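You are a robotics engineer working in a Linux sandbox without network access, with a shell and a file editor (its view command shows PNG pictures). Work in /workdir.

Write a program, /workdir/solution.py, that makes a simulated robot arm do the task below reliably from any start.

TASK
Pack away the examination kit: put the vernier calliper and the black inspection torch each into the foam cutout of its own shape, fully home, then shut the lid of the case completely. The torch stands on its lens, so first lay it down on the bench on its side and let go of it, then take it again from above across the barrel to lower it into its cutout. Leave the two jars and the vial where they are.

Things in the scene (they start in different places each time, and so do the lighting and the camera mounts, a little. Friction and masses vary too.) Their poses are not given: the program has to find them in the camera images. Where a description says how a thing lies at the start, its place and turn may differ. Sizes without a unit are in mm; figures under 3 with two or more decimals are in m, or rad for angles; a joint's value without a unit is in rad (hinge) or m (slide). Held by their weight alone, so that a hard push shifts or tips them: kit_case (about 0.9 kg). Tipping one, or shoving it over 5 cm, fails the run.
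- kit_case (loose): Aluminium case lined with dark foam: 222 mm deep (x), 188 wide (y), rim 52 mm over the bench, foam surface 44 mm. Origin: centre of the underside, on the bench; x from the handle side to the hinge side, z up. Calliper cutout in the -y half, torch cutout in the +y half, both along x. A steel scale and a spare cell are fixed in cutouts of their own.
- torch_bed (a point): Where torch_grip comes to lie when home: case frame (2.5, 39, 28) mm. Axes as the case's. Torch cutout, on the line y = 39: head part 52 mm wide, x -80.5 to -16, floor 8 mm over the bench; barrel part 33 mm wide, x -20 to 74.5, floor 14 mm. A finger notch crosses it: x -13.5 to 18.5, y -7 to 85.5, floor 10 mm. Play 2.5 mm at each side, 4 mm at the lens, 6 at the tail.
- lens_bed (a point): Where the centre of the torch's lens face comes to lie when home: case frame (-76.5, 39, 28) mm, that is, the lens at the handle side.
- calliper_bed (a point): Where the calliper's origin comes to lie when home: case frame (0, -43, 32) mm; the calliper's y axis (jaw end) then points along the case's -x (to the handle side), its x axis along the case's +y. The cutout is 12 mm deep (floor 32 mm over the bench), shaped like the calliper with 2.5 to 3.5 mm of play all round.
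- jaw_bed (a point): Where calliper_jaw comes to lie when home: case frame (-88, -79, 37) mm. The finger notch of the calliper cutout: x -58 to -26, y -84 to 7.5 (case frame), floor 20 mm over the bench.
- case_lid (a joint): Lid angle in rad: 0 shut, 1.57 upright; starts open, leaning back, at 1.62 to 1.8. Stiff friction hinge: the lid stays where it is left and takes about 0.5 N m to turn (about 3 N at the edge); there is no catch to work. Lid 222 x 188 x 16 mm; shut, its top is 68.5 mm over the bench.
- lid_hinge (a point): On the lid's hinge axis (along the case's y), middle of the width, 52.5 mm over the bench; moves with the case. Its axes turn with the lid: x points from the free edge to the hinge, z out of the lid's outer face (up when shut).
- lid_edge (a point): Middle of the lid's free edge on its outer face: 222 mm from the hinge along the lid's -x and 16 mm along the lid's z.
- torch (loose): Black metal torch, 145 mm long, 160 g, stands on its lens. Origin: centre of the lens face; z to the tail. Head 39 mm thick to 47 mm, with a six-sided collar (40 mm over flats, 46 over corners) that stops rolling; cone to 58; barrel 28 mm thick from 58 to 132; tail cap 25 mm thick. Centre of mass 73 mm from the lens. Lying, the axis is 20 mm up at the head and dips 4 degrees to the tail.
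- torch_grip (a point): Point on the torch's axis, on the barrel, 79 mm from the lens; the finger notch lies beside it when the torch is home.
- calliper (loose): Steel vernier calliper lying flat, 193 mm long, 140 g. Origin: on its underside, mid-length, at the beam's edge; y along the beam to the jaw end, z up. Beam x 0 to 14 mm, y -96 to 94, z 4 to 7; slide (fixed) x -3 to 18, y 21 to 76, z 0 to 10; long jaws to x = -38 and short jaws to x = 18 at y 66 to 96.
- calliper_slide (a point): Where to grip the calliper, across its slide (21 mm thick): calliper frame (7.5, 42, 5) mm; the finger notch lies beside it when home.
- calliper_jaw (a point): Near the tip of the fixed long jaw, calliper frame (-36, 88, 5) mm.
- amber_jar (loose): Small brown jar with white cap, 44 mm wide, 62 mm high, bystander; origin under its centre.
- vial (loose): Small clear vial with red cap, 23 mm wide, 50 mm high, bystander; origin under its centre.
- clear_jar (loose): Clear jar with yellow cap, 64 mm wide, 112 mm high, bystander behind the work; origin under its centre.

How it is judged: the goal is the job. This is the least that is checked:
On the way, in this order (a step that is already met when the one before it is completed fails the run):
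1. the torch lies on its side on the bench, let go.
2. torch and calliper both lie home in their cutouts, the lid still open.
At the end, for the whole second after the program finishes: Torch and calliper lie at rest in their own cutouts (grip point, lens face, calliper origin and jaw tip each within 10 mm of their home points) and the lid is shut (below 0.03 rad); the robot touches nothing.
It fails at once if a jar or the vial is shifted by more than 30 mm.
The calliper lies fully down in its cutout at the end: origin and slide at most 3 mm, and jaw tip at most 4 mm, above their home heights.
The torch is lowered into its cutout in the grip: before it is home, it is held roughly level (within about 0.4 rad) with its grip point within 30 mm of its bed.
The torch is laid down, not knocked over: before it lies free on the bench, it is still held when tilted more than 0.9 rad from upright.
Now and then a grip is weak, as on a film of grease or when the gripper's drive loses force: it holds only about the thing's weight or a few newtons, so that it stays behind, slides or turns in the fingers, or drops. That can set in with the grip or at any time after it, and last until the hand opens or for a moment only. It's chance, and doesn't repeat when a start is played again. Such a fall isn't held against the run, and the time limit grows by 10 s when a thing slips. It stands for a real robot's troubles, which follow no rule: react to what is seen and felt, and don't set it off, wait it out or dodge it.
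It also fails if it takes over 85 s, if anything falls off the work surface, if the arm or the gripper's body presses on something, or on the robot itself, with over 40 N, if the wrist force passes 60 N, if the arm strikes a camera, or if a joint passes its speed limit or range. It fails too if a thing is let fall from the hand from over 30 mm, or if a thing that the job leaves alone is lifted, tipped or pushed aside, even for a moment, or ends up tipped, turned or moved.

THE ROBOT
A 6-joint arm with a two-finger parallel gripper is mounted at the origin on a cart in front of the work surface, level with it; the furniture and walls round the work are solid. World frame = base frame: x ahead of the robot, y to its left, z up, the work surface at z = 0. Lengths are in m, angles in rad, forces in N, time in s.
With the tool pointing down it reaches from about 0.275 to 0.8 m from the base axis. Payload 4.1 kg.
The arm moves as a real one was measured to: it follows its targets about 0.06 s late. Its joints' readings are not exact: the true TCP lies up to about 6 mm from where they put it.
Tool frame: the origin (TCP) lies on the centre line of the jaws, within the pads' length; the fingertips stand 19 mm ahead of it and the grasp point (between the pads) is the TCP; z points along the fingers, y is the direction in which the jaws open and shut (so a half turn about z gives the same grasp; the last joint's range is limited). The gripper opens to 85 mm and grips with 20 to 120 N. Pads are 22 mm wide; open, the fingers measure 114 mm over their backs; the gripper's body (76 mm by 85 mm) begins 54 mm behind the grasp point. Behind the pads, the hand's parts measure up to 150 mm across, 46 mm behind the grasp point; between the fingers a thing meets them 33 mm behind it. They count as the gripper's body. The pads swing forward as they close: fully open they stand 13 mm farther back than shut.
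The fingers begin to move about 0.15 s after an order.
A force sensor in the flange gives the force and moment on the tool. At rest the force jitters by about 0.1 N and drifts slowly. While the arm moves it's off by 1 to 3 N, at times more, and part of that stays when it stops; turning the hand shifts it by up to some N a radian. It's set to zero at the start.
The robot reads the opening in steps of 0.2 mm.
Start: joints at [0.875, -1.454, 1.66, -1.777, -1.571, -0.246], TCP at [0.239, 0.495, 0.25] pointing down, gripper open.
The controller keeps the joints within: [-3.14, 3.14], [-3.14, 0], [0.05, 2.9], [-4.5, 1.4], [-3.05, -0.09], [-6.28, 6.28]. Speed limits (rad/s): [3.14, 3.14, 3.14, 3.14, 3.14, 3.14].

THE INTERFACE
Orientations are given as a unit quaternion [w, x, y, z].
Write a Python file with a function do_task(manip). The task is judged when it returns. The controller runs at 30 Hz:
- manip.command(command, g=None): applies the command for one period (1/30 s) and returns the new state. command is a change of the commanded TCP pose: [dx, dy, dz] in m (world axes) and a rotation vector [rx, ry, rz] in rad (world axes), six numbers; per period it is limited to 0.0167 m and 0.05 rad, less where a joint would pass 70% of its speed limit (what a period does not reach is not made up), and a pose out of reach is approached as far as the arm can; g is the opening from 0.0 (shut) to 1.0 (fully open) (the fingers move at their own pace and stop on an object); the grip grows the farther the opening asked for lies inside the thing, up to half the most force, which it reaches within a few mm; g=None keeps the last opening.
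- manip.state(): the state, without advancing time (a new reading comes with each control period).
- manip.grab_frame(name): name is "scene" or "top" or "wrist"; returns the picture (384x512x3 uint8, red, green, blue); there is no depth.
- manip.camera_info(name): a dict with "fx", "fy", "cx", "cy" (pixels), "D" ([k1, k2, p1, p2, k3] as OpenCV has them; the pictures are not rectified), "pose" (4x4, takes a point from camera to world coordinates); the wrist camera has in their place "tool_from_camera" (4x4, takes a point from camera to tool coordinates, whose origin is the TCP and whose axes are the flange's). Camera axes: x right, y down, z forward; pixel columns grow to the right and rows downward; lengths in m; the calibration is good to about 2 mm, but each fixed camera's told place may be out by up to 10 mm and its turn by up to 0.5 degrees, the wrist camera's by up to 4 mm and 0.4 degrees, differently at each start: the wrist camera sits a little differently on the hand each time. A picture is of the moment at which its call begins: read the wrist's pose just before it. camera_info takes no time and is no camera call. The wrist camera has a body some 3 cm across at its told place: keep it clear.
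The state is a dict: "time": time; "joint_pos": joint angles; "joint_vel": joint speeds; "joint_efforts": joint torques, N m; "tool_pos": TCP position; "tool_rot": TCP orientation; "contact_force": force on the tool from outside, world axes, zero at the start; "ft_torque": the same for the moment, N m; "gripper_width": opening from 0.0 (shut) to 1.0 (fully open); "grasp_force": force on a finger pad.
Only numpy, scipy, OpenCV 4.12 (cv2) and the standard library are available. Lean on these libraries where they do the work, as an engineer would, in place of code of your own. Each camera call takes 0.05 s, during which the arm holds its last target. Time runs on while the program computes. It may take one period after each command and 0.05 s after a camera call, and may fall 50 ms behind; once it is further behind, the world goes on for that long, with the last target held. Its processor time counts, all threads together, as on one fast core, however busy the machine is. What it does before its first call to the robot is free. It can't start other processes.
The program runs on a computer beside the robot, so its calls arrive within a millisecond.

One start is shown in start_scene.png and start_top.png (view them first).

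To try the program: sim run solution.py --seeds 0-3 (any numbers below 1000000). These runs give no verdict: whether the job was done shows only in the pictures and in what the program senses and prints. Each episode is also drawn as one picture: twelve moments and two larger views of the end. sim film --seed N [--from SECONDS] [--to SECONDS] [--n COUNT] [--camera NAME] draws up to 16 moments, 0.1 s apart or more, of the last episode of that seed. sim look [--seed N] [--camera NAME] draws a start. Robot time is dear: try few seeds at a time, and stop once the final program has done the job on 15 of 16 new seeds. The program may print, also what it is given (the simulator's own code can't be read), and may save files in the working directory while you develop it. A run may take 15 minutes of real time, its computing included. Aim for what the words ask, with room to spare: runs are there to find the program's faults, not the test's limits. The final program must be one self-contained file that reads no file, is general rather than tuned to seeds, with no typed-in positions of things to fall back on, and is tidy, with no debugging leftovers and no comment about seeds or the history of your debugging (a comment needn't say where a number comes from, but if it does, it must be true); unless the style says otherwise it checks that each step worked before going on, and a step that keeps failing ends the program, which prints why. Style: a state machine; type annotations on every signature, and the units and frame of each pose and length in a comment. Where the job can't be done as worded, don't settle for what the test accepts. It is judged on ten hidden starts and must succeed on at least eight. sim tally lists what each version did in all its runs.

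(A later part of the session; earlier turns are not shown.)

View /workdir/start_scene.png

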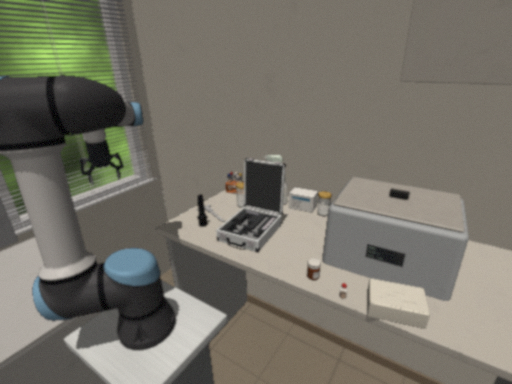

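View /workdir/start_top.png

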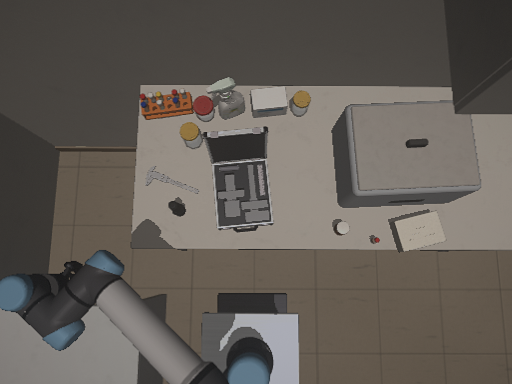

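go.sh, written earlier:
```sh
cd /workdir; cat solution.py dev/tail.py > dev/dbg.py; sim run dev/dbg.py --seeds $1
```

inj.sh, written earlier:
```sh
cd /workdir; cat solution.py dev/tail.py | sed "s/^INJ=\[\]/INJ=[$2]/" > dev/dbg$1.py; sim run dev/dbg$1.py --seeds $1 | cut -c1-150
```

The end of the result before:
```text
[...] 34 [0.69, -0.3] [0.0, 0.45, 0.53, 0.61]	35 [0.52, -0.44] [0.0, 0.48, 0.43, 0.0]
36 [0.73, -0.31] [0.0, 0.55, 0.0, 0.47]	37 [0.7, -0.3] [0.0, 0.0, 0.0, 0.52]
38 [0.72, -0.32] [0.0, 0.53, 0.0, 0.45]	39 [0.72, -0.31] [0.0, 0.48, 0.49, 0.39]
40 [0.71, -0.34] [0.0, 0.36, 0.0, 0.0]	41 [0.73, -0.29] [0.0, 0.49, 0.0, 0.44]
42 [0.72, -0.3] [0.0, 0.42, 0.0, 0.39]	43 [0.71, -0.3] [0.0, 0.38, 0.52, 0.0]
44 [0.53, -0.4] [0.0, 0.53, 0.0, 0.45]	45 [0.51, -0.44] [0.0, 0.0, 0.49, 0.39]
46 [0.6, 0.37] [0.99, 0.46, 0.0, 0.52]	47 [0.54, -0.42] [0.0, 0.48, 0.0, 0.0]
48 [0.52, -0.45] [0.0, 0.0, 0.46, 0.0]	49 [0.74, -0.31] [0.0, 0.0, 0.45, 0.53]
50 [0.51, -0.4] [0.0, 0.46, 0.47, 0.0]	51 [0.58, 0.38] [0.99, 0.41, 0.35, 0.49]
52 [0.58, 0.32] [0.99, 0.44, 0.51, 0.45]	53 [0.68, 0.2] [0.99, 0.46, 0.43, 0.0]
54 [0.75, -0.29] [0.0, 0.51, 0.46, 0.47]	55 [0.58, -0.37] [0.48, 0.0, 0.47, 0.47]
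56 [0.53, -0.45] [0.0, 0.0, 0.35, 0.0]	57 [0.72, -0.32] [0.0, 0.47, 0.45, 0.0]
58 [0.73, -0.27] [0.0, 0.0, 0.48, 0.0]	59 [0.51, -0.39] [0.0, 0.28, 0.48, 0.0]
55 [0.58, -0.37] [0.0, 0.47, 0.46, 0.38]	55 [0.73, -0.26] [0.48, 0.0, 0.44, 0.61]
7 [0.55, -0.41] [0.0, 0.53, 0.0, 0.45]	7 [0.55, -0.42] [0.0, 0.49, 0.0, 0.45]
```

```bash
cd /workdir && cat -n solution.py | sed -n 1,560p
```

```bash
cd /workdir && cat -n solution.py | sed -n 561,900p
```

```bash
cd /workdir && cat -n solution.py | sed -n 901,1300p; cat dev/a10.py dev/t3.py dev/ed.py dev/go.sh dev/inj.sh dev/tail.py
```

```text
     1	"""Pack the examination kit: torch and calliper into their cutouts, then shut the lid.
     2	
     3	Conventions: lengths in m, angles in rad, forces in N, times in s, picture coordinates in pixels.
     4	A "pose" is a 4x4 matrix from a thing's own frame to the world (base) frame; `a_from_b` names
     5	any other pair of frames. A "hand" is the TCP pose as [x, y, z, yaw, pitch, roll] in the world
     6	frame: pitch = roll = 0 points straight down, yaw is the heading of the camera's side of the hand
     7	(not wrapped, so it also fixes the last joint's winding), and pitch > 0 lowers the camera.
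     8	"""
     9	from __future__ import annotations
    10	
    11	from collections import Counter
    12	from dataclasses import dataclass
    13	from enum import Enum, auto
    14	from itertools import product
    15	from typing import Any, Callable, Iterable, Iterator, Optional, Sequence
    16	
    17	import cv2
    18	import numpy as np
    19	from scipy.spatial import ConvexHull
    20	from scipy.spatial.transform import Rotation
    21	
    22	Array = np.ndarray
    23	MM = 1e-3
    24	REACH = (0.3, 0.76)                         # m from the base axis: where things can be taken
    25	ALL_YAWS = np.arange(0.0, 2 * np.pi, 0.07)  # rad
    26	
    27	
    28	# ---------------------------------------------------------------------------------------------
    29	# Rigid-body helpers
    30	# ---------------------------------------------------------------------------------------------
    31	def make_pose(rotation: Any, position: Any) -> Array:
    32	    """Pose from a 3x3 rotation and a position (m)."""
    33	    pose = np.eye(4)
    34	    pose[:3, :3], pose[:3, 3] = rotation, position
    35	    return pose
    36	
    37	
    38	def flat_pose(position: Any, yaw: float) -> Array:
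    39	    """Pose at a position (m, world), turned by yaw (rad) about the vertical."""
    40	    return make_pose(Rotation.from_euler("z", yaw).as_matrix(), position)
    41	
    42	
    43	def apply(pose: Array, points: Array) -> Array:
    44	    """Points (m) taken from the pose's own frame to its parent frame."""
    45	    return points @ pose[:3, :3].T + pose[:3, 3]
    46	
    47	
    48	def heading(direction: Array) -> float:
    49	    """Angle (rad) of a world direction about the vertical."""
    50	    return float(np.arctan2(direction[1], direction[0]))
    51	
    52	
    53	def unit(vectors: Array) -> Array:
    54	    return vectors / (np.linalg.norm(vectors, axis=-1, keepdims=True) + 1e-12)
    55	
    56	
    57	def box_corners(xs: Sequence[float], ys: Sequence[float], zs: Sequence[float]) -> Array:
    58	    return np.array([[x, y, z] for x in xs for y in ys for z in zs])
    59	
    60	
    61	def hand_pose(hand: Array) -> Array:
    62	    """TCP pose (world) of a hand."""
    63	    turn = Rotation.from_euler("ZYX", hand[3:] + [0.0, 0.0, np.pi])
    64	    return make_pose(turn.as_matrix(), hand[:3])
    65	
    66	
    67	def pose_hand(pose: Array, near_yaw: float) -> Array:
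    68	    """Hand of a TCP pose (world), with the yaw wound to within half a turn of near_yaw (rad)."""
    69	    angles = Rotation.from_matrix(pose[:3, :3] @ np.diag([1.0, -1.0, -1.0])).as_euler("ZYX")
    70	    angles[0] += 2 * np.pi * np.round((near_yaw - angles[0]) / (2 * np.pi))
    71	    return np.r_[pose[:3, 3], angles]
    72	
    73	
    74	def raised(hand: Array, z: float) -> Array:
    75	    """The same hand with the TCP at height z (m, world)."""
    76	    return np.r_[hand[:2], z, hand[3:]]
    77	
    78	
    79	# ---------------------------------------------------------------------------------------------
    80	# Pictures and model fitting
    81	# ---------------------------------------------------------------------------------------------
    82	class View:
    83	    """One picture with its camera model; `pose` is world_from_camera."""
    84	
    85	    def __init__(self, image: Array, info: dict, pose: Array) -> None:
    86	        self.image, self.pose = image, pose
    87	        self.matrix = np.array([[info["fx"], 0, info["cx"]], [0, info["fy"], info["cy"]], [0, 0, 1]])
    88	        self.distortion = np.asarray(info["D"], float)
    89	        red, green, blue = cv2.split(image.astype(np.float32))
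    90	        grey = (red + green + blue) / 3
    91	        # Steel differs from the bench by little more than its hue, so two hue channels are kept.
    92	        hue = cv2.GaussianBlur(cv2.merge([blue - green, red - green]), (0, 0), 0.8)
    93	        self.channels = np.dstack([grey, 1.5 * hue])
    94	        self.free = np.zeros(grey.shape, np.uint8)  # 1 where nothing hides the scene
    95	        self.free[3:-3, 3:-3] = 1
    96	
    97	    def project(self, points: Array) -> Array:
    98	        """Pixels of world points (m); the lenses' distortion is radial."""
    99	        local = (points - self.pose[:3, 3]) @ self.pose[:3, :3]
   100	        ray = np.clip(local[..., :2] / np.maximum(local[..., 2:], 0.01), -1.4, 1.4)
   101	        r2 = (ray ** 2).sum(-1, keepdims=True)
   102	        k1, k2, _, _, k3 = self.distortion
   103	        ray = ray * (1 + r2 * (k1 + r2 * (k2 + r2 * k3)))
   104	        return ray * np.diag(self.matrix)[:2] + self.matrix[:2, 2]
   105	
   106	    def drop(self, points: Array, z: float) -> Array:
   107	        """World points (m) slid along their lines of sight to height z (m, world)."""
   108	        rays = points - self.pose[:3, 3]
   109	        return self.pose[:3, 3] + rays * (z - self.pose[2, 3]) / rays[..., 2:]
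   110	
   111	    def unproject(self, pixels: Array, z: float) -> Array:
   112	        """World points (m) at height z (m, world) that show at the pixels."""
   113	        rays = cv2.undistortPoints(pixels.reshape(-1, 1, 2).astype(float), self.matrix, self.distortion)
   114	        return self.drop(apply(self.pose, np.c_[rays[:, 0], np.ones(len(rays))]), z)
   115	
   116	    def sample(self, pixels: Array) -> Array:
   117	        return cv2.remap(self.channels, pixels.astype(np.float32), None, cv2.INTER_LINEAR,
   118	                         borderMode=cv2.BORDER_REPLICATE)
   119	
   120	    def shows(self, pixels: Array) -> Array:
   121	        height, width = self.free.shape
   122	        index = np.clip(np.round(pixels), 0, [width - 1, height - 1]).astype(int)
   123	        return self.free[index[..., 1], index[..., 0]] > 0
   124	
   125	    def hide(self, points: Array) -> None:
   126	        """Mark what lies behind a convex body, given by world points (m), as hidden."""
   127	        mask = np.zeros_like(self.free)
   128	        cv2.fillConvexPoly(mask, cv2.convexHull(self.project(points).astype(np.int32)), 1)
   129	        self.free[cv2.dilate(mask, np.ones((9, 9), np.uint8)) > 0] = 0
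   130	
   131	
   132	@dataclass
   133	class Edges:
   134	    """Samples along a model's visible edges."""
   135	    points: Array    # m, world
   136	    tangents: Array  # unit vectors, world
   137	    polarity: Array  # +1: brighter to the left of the tangent as the camera sees it; 0: either
   138	    black: bool = False  # the body is darker than any shadow, so the starkest edge is its own
   139	
   140	
   141	Outline = Callable[[View, Array], Edges]
   142	
   143	
   144	def sample_edges(starts: Array, ends: Array, polarity: Any, step: float) -> Edges:
   145	    """Samples about `step` (m) apart on straight edges between world points (m)."""
   146	    counts = np.maximum(1, np.round(np.linalg.norm(ends - starts, axis=1) / step)).astype(int)
   147	    edge = np.repeat(np.arange(len(counts)), counts)
   148	    share = (np.arange(len(edge)) - (np.cumsum(counts) - counts)[edge] + 0.5) / counts[edge]
   149	    run = (ends - starts)[edge]
   150	    return Edges(starts[edge] + share[:, None] * run, unit(run),
   151	                 np.broadcast_to(polarity, len(counts))[edge])
   152	
   153	
   154	def silhouette(view: View, parts: Sequence[Array], step: float) -> Edges:
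   155	    """Outline of a dark body made of convex parts, each given by world points (m)."""
   156	    pixels = [view.project(part).astype(np.float32) for part in parts]
   157	    orders = [cv2.convexHull(p, clockwise=False, returnPoints=False)[:, 0] for p in pixels]
   158	    points, tangents = [], []
   159	    for i, (part, order) in enumerate(zip(parts, orders)):
   160	        edges = sample_edges(part[order], part[np.roll(order, -1)], 1, step)
   161	        at, outside = view.project(edges.points), np.ones(len(edges.points), bool)
   162	        for j in set(range(len(parts))) - {i}:
   163	            hull = pixels[j][orders[j]]
   164	            side = unit(np.roll(hull, -1, axis=0) - hull)
   165	            depth = ((at[:, None] - hull) * np.c_[-side[:, 1], side[:, 0]]).sum(-1)
   166	            outside &= depth.min(axis=1) < -1.0
   167	        points.append(edges.points[outside])
   168	        tangents.append(edges.tangents[outside])
   169	    return Edges(np.vstack(points), np.vstack(tangents), np.ones(sum(map(len, points))), True)
   170	
   171	
   172	def match_edges(view: View, edges: Edges, reach: int) -> tuple[Array, Array, Array, Array]:
   173	    """Look up to `reach` pixels to either side of each visible sample for its edge.
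   174	
   175	    Returns the samples (m, world), their normals in the picture, the offsets along these
   176	    (pixels) and the edges' strengths (0 to 1).
   177	    """
   178	    at = view.project(edges.points)
   179	    seen = view.shows(at)
   180	    points, at, polarity = edges.points[seen], at[seen], edges.polarity[seen, None]
   181	    if not len(points):
   182	        return points, at, np.zeros(0), np.zeros(0)
   183	    along = unit(view.project(points + MM * edges.tangents[seen]) - at)
   184	    normals = np.c_[along[:, 1], -along[:, 0]]
   185	    steps = np.arange(-reach - 1.0, reach + 1.1, 0.5)
   186	    line = at[:, None] + steps[:, None] * normals[:, None]
   187	    profile = sum(view.sample(line + k * along[:, None]) for k in (-1.5, 0.0, 1.5)) / 3
   188	    slope = (profile[:, 2:] - profile[:, :-2]) / (profile[:, :, :1].mean(1, keepdims=True) + 15)
   189	    slope = np.where(polarity == 0, np.linalg.norm(slope, axis=2), polarity * slope[..., 0])
   190	    before, middle, after = slope[:, :-2], slope[:, 1:-1], slope[:, 2:]
   191	    peak = np.where((middle >= before) & (middle > after), np.maximum(middle, 0), 0)
   192	    strength = peak ** 2 / (peak ** 2 + np.where(polarity == 0, 0.02, 0.05) ** 2)
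   193	    merit = peak / (profile[:, :-4, 0] + 5) if edges.black else strength
   194	    chosen = np.argmax(merit * np.exp(-0.5 * (steps[2:-2] / reach) ** 2), axis=1)
   195	    pick = np.arange(len(chosen)), chosen
   196	    curvature = np.minimum((before - 2 * middle + after)[pick], -1e-9)
   197	    offsets = steps[2:-2][chosen] + np.clip(0.25 * (before - after)[pick] / curvature, -0.5, 0.5)
   198	    return points, normals, offsets, strength[pick]
   199	
   200	
   201	def twisted(pose: Array, twist: Array, pivot: Array) -> Array:
   202	    """Pose shifted (m) and turned (rad) along its own axes, about a pivot (m, its own frame)."""
   203	    turn = Rotation.from_rotvec(twist[3:]).as_matrix()
   204	    return pose @ make_pose(turn, twist[:3] + pivot - turn @ pivot)
   205	
   206	
   207	def fit(views: Sequence[View], outline: Outline, guess: Array, spread: Sequence[float],
   208	        reaches: Iterable[int] = (8, 6, 4, 3, 2, 2), pivot: Array = np.zeros(3)
   209	        ) -> tuple[Array, float]:
   210	    """Pull a model onto the pictures' edges by robust Gauss-Newton steps.
   211	
   212	    `spread` is the guess's uncertainty along (m) and about (rad) the model's own axes, at `pivot`
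   213	    (m, model frame). Returns the pose (world) and the share of the outline that found an edge.
   214	    """
   215	    twist, support = np.zeros(6), 0.0
   216	    prior = np.diag(1 / np.square(spread))
   217	    for reach in reaches:
   218	        pose = twisted(guess, twist, pivot)
   219	        nudges = [twisted(guess, twist + 1e-4 * axis, pivot) @ np.linalg.inv(pose) for axis in np.eye(6)]
   220	        rows, samples = [], 0
   221	        for view in views:
   222	            edges = outline(view, pose)
   223	            samples = max(samples, len(edges.points))
   224	            points, normals, offsets, strengths = match_edges(view, edges, reach)
   225	            at = view.project(points)
   226	            slopes = [((view.project(apply(n, points)) - at) * normals).sum(1) / 1e-4 for n in nudges]
   227	            rows.append(np.column_stack([*slopes, offsets, strengths]))
   228	        table = np.vstack(rows)
   229	        if len(table) < 15:
   230	            return guess, 0.0
   231	        jacobian, offsets, strengths = table[:, :6], table[:, 6], table[:, 7]
   232	        change = np.zeros(6)
   233	        for scale in (0.8, 0.5, 0.3, 0.3):
   234	            misfit = offsets - jacobian @ change
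   235	            weights = 0.3 * strengths / (1 + (misfit / (scale * reach)) ** 2) ** 2
   236	            change = np.linalg.solve(jacobian.T * weights @ jacobian + prior,
   237	                                     jacobian.T @ (weights * offsets) - prior @ twist)
   238	        twist += change
   239	        found = strengths * (np.abs(offsets - jacobian @ change) < 1.2)
   240	        support = float(found.sum() / max(len(found), 0.3 * samples))
   241	    return twisted(guess, twist, pivot), support
   242	
   243	
   244	def best(fits: Iterable[tuple[Array, float]]) -> tuple[Array, float]:
   245	    """The fit with the most support."""
   246	    return max(fits, key=lambda result: result[1])
   247	
   248	
   249	def search(view: View, outline: Outline, rest: Array, centre: Array, span: float,
   250	           yaws: Array, cell: float, count: int = 1) -> list[Array]:
   251	    """The `count` best poses (world) of a thing lying level, by matching edge directions.
   252	
   253	    `rest` is the thing's pose at yaw 0 about its middle, which is sought within `span` (m) of
   254	    `centre` (m, world; its z is the height of the edges) on a grid of `cell` (m).
   255	    """
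   256	    sample = outline(view, flat_pose(centre, 0.0) @ rest)
   257	    radius = np.linalg.norm(view.drop(sample.points, centre[2]) - centre, axis=1).max()
   258	    margin, half = int(1.05 * radius / cell) + 1, int(span / cell)
   259	    ticks = (np.arange(2 * (2 * (half + margin) + 1)) - 0.5) * cell / 2 - (half + margin) * cell
   260	    pixels = view.project(centre + np.dstack([*np.meshgrid(ticks, ticks), np.zeros((len(ticks),) * 2)]))
   261	    plan = view.sample(pixels)
   262	    level = cv2.blur(plan[..., 0], (5, 5))[..., None] + 15
   263	    gx, gy = (cv2.Sobel(plan, cv2.CV_32F, *order) / (8 * level) for order in ((1, 0), (0, 1)))
   264	    signed = bool(sample.polarity.any())
   265	    if signed:
   266	        field = np.dstack([gx[..., 0], gy[..., 0]]) / (np.hypot(gx, gy)[..., :1] + (0.4 if sample.black else 0.06))
< truncated lines 267-332 >
...he rim counts only where that wall is hidden.
   333	    facing = (np.cross(pose[:3, 2], edges.tangents) * unit(view.pose[:3, 3] - edges.points)).sum(1)
   334	    rim, walled = edges.polarity != 0, facing > 0.1
   335	    clear = np.where(rim, ~walled, walled | (facing < 0.0))
   336	    return Edges(edges.points[clear], edges.tangents[clear], np.where(rim | walled, -1, 1)[clear])
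   337	
   338	
   339	def calliper_outline(view: View, pose: Array) -> Edges:
   340	    starts = apply(pose, np.vstack([line[:-1] for line in CALLIPER_LINES]))
   341	    ends = apply(pose, np.vstack([line[1:] for line in CALLIPER_LINES]))
   342	    return sample_edges(starts, ends, 0, 2.5 * MM)
   343	
   344	
   345	def torch_outline(view: View, pose: Array) -> Edges:
   346	    """The black body's silhouette, closed at the front by its border with the bezel."""
   347	    body = silhouette(view, [apply(pose, part) for part in TORCH_PARTS], 3 * MM)
   348	    behind = (body.points - pose[:3, 3]) @ pose[:3, 2] > BEZEL_WIDTH
   349	    angles = np.linspace(0, 2 * np.pi, 48, endpoint=False)
   350	    outward = np.c_[np.cos(angles), np.sin(angles), 0 * angles] @ pose[:3, :3].T
   351	    border = pose[:3, 3] + BEZEL_WIDTH * pose[:3, 2] + BEZEL_RADIUS * outward
   352	    facing = (outward * unit(view.pose[:3, 3] - border)).sum(axis=1) > 0.15
   353	    return Edges(np.vstack([body.points[behind], border[facing]]),
   354	                 np.vstack([body.tangents[behind], np.cross(outward[facing], pose[:3, 2])]),
   355	                 np.ones(behind.sum() + facing.sum()), True)
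   356	
   357	
   358	def lid_pose(case: Array, angle: float) -> Array:
   359	    """Pose (world) of the lid's hinge frame at a lid angle (rad)."""
   360	    return case @ make_pose(Rotation.from_euler("y", angle).as_matrix(), HINGE)
   361	
   362	
   363	def measure_lid(view: View, case: Array, angles: Array) -> tuple[float, float]:
   364	    """The lid angle (rad) at which its bright free end stands out most, and that contrast (log ratio)."""
   365	    across, through = np.linspace(-0.035, 0.035, 15), np.linspace(1 * MM, LID_THICKNESS - 1 * MM, 8)
   366	    end = box_corners((-LID_LENGTH,), across, through)                       # all in the hinge frame
   367	    ahead = box_corners((-LID_LENGTH,), across, -through[:4])                # the dark lining shows here
   368	    caps = box_corners((-LID_LENGTH,), (-88 * MM, 88 * MM), through[2:-1])   # black corner caps
   369	    scores = []
   370	    for angle in angles:
   371	        shades = [np.log(view.sample(view.project(apply(lid_pose(case, angle), points))[None])[..., 0] + 10).mean()
   372	                  for points in (end, ahead, caps)]
   373	        scores.append(shades[0] - (2 * shades[1] + shades[2]) / 3)
   374	    return float(angles[np.argmax(scores)]), float(max(scores))
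   375	
   376	
   377	def search_standing_torch(views: Sequence[View], centre: Array, span: float, count: int) -> list[Array]:
   378	    """The `count` likeliest places (m, world) of the upright torch within `span` (m) of `centre` (m, world)."""
   379	    ticks = np.arange(-span, span, np.clip(span / 15, 2 * MM, 6 * MM))
   380	    feet = np.array(np.meshgrid(ticks, ticks, [0.0])).reshape(3, -1).T + [*centre[:2], 0.0]
   381	    # Probes in the torch and round it: [away from the camera, across, up], m.
   382	    within = np.array([[-14, 0, 4], [0, 14, 20], [0, -14, 20], [0, 0, 50], [0, 9, 90], [0, -9, 90], [7, 0, 143]]) * MM
   383	    around = np.array([[-32, 0, 0], [0, 31, 20], [0, -31, 20], [0, 31, 70], [0, -31, 70], [0, 28, 130],
   384	                       [0, -28, 130], [28, 0, 150]]) * MM
   385	    score = np.zeros(len(feet))
   386	    for view in views:
   387	        away = unit((feet - view.pose[:3, 3]) * [1, 1, 0])
   388	        axes = np.stack([away, np.cross([0, 0, 1.0], away), np.broadcast_to([0, 0, 1.0], away.shape)], axis=1)
   389	        pixels = view.project(feet[:, None] + np.vstack([within, around]) @ axes)
   390	        shade = np.sqrt(view.sample(pixels.reshape(len(ticks), -1, 2))[..., 0]).reshape(len(feet), -1)
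   391	        dark, light = shade[:, :len(within)], np.sort(shade[:, len(within):], axis=1)
   392	        contrast = light[:, 1:5].mean(axis=1) - (dark.mean(axis=1) + dark.max(axis=1)) / 2
   393	        score += contrast * view.shows(pixels[:, :len(within)]).mean(axis=1) ** 2
   394	    score[(feet[:, 0] < REACH[0]) | (np.linalg.norm(feet, axis=1) > REACH[1] + 0.04)] = -np.inf
   395	    places = []
   396	    for _ in range(count):
   397	        places.append(feet[np.argmax(score)])
   398	        score[np.linalg.norm(feet - places[-1], axis=1) < 0.04] = -np.inf
   399	    return places
   400	
   401	
   402	# ---------------------------------------------------------------------------------------------
   403	# Model of the robot
   404	# ---------------------------------------------------------------------------------------------
   405	FULL_OPENING, PAD_HALF_WIDTH, PAD_LENGTH = 85 * MM, 11 * MM, 37.5 * MM
   406	SHOULDER_HEIGHT, UPPER_ARM, FOREARM = 0.1625, 0.425, 0.3922       # m
   407	WRIST_OFFSET, WRIST_LINK, WRIST_TO_TCP = 0.1333, 0.0997, 0.2539   # m
   408	ARM_RADIUS = 0.052                                                # m
   409	CAMERA_BALL = np.array([77, 10, -124, 28]) * MM                   # x, y, z (tool frame), radius
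   410	JOINT_LOW = np.array([-3.0, -3.0, 0.30, -4.4, -2.9, -6.15])       # rad, inside the controller's range
   411	JOINT_HIGH = np.array([3.0, -0.1, 2.6, 1.3, -0.25, 6.15])
   412	PERIOD = 1 / 30                                                   # s
   413	
   414	
   415	def tip_depth(opening: float) -> float:
   416	    """Fingertips' z (m, tool frame) at an opening (m): the pads swing on a parallel linkage."""
   417	    return float(np.sqrt((57.5 * MM) ** 2 - (opening / 2 - 5.5 * MM) ** 2) - 38.2 * MM)
   418	
   419	
   420	def finger_parts(opening: float) -> list[Array]:
   421	    """Convex bodies (m, tool frame) that cover the fingers and palm at an opening (m)."""
   422	    tip, inner = tip_depth(opening), opening / 2
   423	    parts = [box_corners((-0.02, 0.02), (-0.04, 0.04), (-0.07, -0.056))]
   424	    for side in (np.array([1, 1, 1]), np.array([1, -1, 1])):
   425	        pad = box_corners((-0.011, 0.011), (inner, inner + 0.008), (tip - PAD_LENGTH, tip))
   426	        back = box_corners((-0.009, 0.009), (inner, inner + 0.017), (tip - PAD_LENGTH, tip - 0.008))
   427	        joint = box_corners((-0.02, 0.02), (inner - 0.002, inner + 0.028), (tip - 0.055, tip - 0.038))
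   428	        knuckle = box_corners((-0.02, 0.02), (0.008, 0.075), (-0.08, -0.065))
   429	        parts += [side * pad, side * back, side * np.vstack([joint, knuckle])]
   430	    return parts
   431	
   432	
   433	def open_pads_outline(view: View, pose: Array) -> Edges:
   434	    """The edges of the fully open pads that the wrist camera sees against the scene."""
   435	    line = np.array([[10, 49.8, -4], [10, 49.8, 3.8], [10, 42.5, 3.8], [-10, 42.5, 3.8],
   436	                     [-10, 42.5, -20]]) * MM  # tool frame
   437	    lines = [line[::-1], line * [1, -1, 1]]
   438	    return sample_edges(apply(pose, np.vstack([p[:-1] for p in lines])),
   439	                        apply(pose, np.vstack([p[1:] for p in lines])), 1, 1 * MM)
   440	
   441	
   442	def hand_balls(opening: float) -> Array:
   443	    """Balls [x, y, z, radius] (m, tool frame) that cover fingers, camera and wrist."""
   444	    half = opening / 2 / MM
   445	    fingers = [[0, side * y, z, r] for side in (1, -1)
   446	               for y, z, r in ((half + 4, 7, 12), (half + 8, -12, 14), (half + 12, -35, 22), (48, -62, 27))]
   447	    wrist = [[0, 0, z, r] for z, r in ((-90, 46), (-135, 46), (-190, 50), (-240, 52), (-285, 45))]
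   448	    return np.vstack([np.array(fingers + wrist) * MM, CAMERA_BALL])
   449	
   450	
   451	def hand_turns(hands: Array) -> Array:
   452	    """Rotation matrices (world from tool) of many hands."""
   453	    return Rotation.from_euler("ZYX", hands[:, 3:] + [0.0, 0.0, np.pi]).as_matrix()
   454	
   455	
   456	def joint_angles(hands: Array) -> Array:
   457	    """Elbow-up joint angles (rad) of many hands; the elbow comes out straight beyond reach."""
   458	    turns = hand_turns(hands)
   459	    x_axis, z_axis = turns[:, :, 0], turns[:, :, 2]
   460	    wrist = hands[:, :3] - WRIST_TO_TCP * z_axis
   461	    pan = np.arctan2(wrist[:, 1], wrist[:, 0]) - np.arcsin(
   462	        np.minimum(WRIST_OFFSET / np.hypot(wrist[:, 0], wrist[:, 1]), 1.0))
   463	    out, left = np.c_[np.cos(pan), np.sin(pan), 0 * pan], np.c_[-np.sin(pan), np.cos(pan), 0 * pan]
   464	    link = unit(np.cross(z_axis, left))
   465	    forearm_end = wrist - WRIST_LINK * link
   466	    reach, rise = (forearm_end * out).sum(1), forearm_end[:, 2] - SHOULDER_HEIGHT
   467	    elbow = np.arccos(np.clip((reach ** 2 + rise ** 2 - UPPER_ARM ** 2 - FOREARM ** 2)
   468	                              / (2 * UPPER_ARM * FOREARM), -1, 1))
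   469	    lift = -np.arctan2(rise, reach) - np.arctan2(FOREARM * np.sin(elbow), UPPER_ARM + FOREARM * np.cos(elbow))
   470	    bend = -np.pi / 2 - np.arctan2(link[:, 2], (link * out).sum(1)) - lift - elbow
   471	    spin = np.arctan2((np.cross(link, x_axis) * z_axis).sum(1), (link * x_axis).sum(1))
   472	    spin += 2 * np.pi * np.round((pan - hands[:, 3] - spin) / (2 * np.pi))
   473	    return np.c_[pan, lift, elbow, bend, -np.arccos(np.clip((left * z_axis).sum(1), -1, 1)), spin]
   474	
   475	
   476	def arm_balls(hands: Array) -> Array:
   477	    """For each hand, the centres (m, world) of balls of ARM_RADIUS along the forearm and wrist."""
   478	    pan, lift, elbow, bend = joint_angles(hands)[:, :4].T
   479	    left = np.c_[-np.sin(pan), np.cos(pan), 0 * pan]
   480	
   481	    def pointing(dip: Array) -> Array:
   482	        return np.c_[np.cos(pan) * np.cos(dip), np.sin(pan) * np.cos(dip), -np.sin(dip)]
   483	
   484	    forearm, link = pointing(lift + elbow), pointing(lift + elbow + bend + np.pi / 2)
   485	    end = [0, 0, SHOULDER_HEIGHT] + UPPER_ARM * pointing(lift) + FOREARM * forearm
   486	    offsets = [(0.2, 0, 0), (0.13, 0, 0), (0.06, 0, 0), (0, -0.015, 0), (0, 0.06, 0), (0, WRIST_OFFSET, -0.015),
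   487	               (0, WRIST_OFFSET, 0.05), (0, WRIST_OFFSET, WRIST_LINK)]
   488	    return np.stack([end - a * forearm + b * left + c * link for a, b, c in offsets], axis=1)
   489	
   490	
   491	def reachable(hands: Array) -> Array:
   492	    joints = joint_angles(hands)
   493	    return ((joints > JOINT_LOW) & (joints < JOINT_HIGH)).all(axis=1)
   494	
   495	
   496	def trajectory(waypoints: Sequence[Array], speed: float) -> Array:
   497	    """One hand per period along the waypoints at up to `speed` (m/s), corners and ends rounded."""
   498	    knots = np.vstack([np.linspace(a, b, 6, endpoint=False) for a, b in zip(waypoints, waypoints[1:])]
   499	                      + [waypoints[-1]])
   500	    steps, turns = np.diff(knots, axis=0), Rotation.from_matrix(hand_turns(knots))
   501	    durations = np.max([np.linalg.norm(steps[:, :3], axis=1) / speed,
   502	                        (turns[1:] * turns[:-1].inv()).magnitude() / 1.42,                 # rad/s
   503	                        np.abs(np.diff(joint_angles(knots), axis=0)).max(axis=1) / 1.8], axis=0)
   504	    times = np.r_[0, np.cumsum(np.minimum(durations, 2.0) + 1e-9)]
   505	    window = np.hanning(12)[1:-1] / np.hanning(12).sum()
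   506	    ticks = np.arange(2 - len(window), times[-1] / PERIOD + len(window)) * PERIOD
   507	    return np.column_stack([np.convolve(np.interp(ticks, times, k), window, "valid") for k in knots.T])
   508	
   509	
   510	# ---------------------------------------------------------------------------------------------
   511	# The two things to pack, and what is in the way
   512	# ---------------------------------------------------------------------------------------------
   513	@dataclass(frozen=True, eq=False)
   514	class Item:
   515	    name: str
   516	    outline: Outline
   517	    rest: Array       # lying on the bench: pose about its middle, grip heading along +x
   518	    level: float      # m over the bench: height of its outline when it lies there
   519	    grip: Array       # tool_from_item when gripped from above; the camera is over its front end
   520	    bed: Array        # case_from_item when home
   521	    ends: Array       # m, own frame: front and back end
   522	    crown: Array      # m, own frame: a point on top, near the centre of mass
   523	    balls: Array      # [x, y, z, radius], m, own frame: cover it
   524	    parts: list       # convex bodies (m, own frame) that cover it
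   525	    thickness: float  # m, between the pads
   526	    opening: float    # m, to take it and let it go
   527	    entry: float      # m above home at which it can first touch the foam
   528	    loose: tuple      # play in the grip along (m) and about (rad) its own axes
   529	
   530	    @property
   531	    def pivot(self) -> Array:
   532	        """The TCP (m, own frame) when it is gripped."""
   533	        return np.linalg.inv(self.grip)[:3, 3]
   534	
   535	
   536	TORCH_AXES = np.array([[0, 0, -1.0], [0, 1, 0], [1, 0, 0]])  # tool axes from torch axes
   537	TORCH = Item(
   538	    name="torch", outline=torch_outline,
   539	    rest=make_pose(Rotation.from_euler("y", -np.pi / 2 - TORCH_DIP).as_matrix()
   540	                   @ np.diag([-1.0, -1.0, 1.0]), [72 * MM, 0, 5 * MM]),
   541	    level=17 * MM,
   542	    grip=make_pose(TORCH_AXES, [79 * MM, 0, 7.5 * MM]),
   543	    bed=make_pose([[0, 0, 1], [0, 1, 0], [-1, 0, 0]], np.array([-75.5, 39, 28]) * MM),
   544	    ends=np.array([[0, 0, 0], [0, 0, 145]]) * MM, crown=np.array([-14, 0, 75]) * MM,
   545	    balls=np.array([[0, 0, z, r] for z, r in ((14, 23), (40, 23), (70, 16), (92, 16), (114, 16), (134, 16))]) * MM,
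   546	    parts=[np.vstack(TORCH_PARTS[:3]), np.vstack(TORCH_PARTS[3:])],
   547	    thickness=28 * MM, opening=48 * MM, entry=38 * MM,
   548	    loose=(1.5 * MM, 0.7 * MM, 3 * MM, 0.005, 0.04, 1e-5))
   549	CALLIPER = Item(
   550	    name="calliper", outline=calliper_outline,
   551	    rest=flat_pose([0, 0, -7 * MM], -np.pi / 2), level=7 * MM,
   552	    grip=make_pose([[0, 1, 0], [1, 0, 0], [0, 0, -1]], np.array([-42, -7.5, 21.3]) * MM),
   553	    bed=flat_pose(np.array([0, -43, 32]) * MM, np.pi / 2),
   554	    ends=np.array([[7, 96, 5], [7, -96, 5]]) * MM, crown=np.array([7.5, 42, 12]) * MM,
   555	    balls=np.array([[7, y, 5, 11] for y in range(-88, 90, 22)] + [[x, 82, 5, 12] for x in (-30, -12, 30)]) * MM,
   556	    parts=[box_corners((-3, 18), (-96, 76), (0, 12)) * MM, box_corners((-38, 38), (66, 96), (3, 8)) * MM],
   557	    thickness=21 * MM, opening=42 * MM, entry=14 * MM,
   558	    loose=(0.7 * MM, 3 * MM, 1 * MM, 0.02, 0.005, 0.004))
   559	
   560
```

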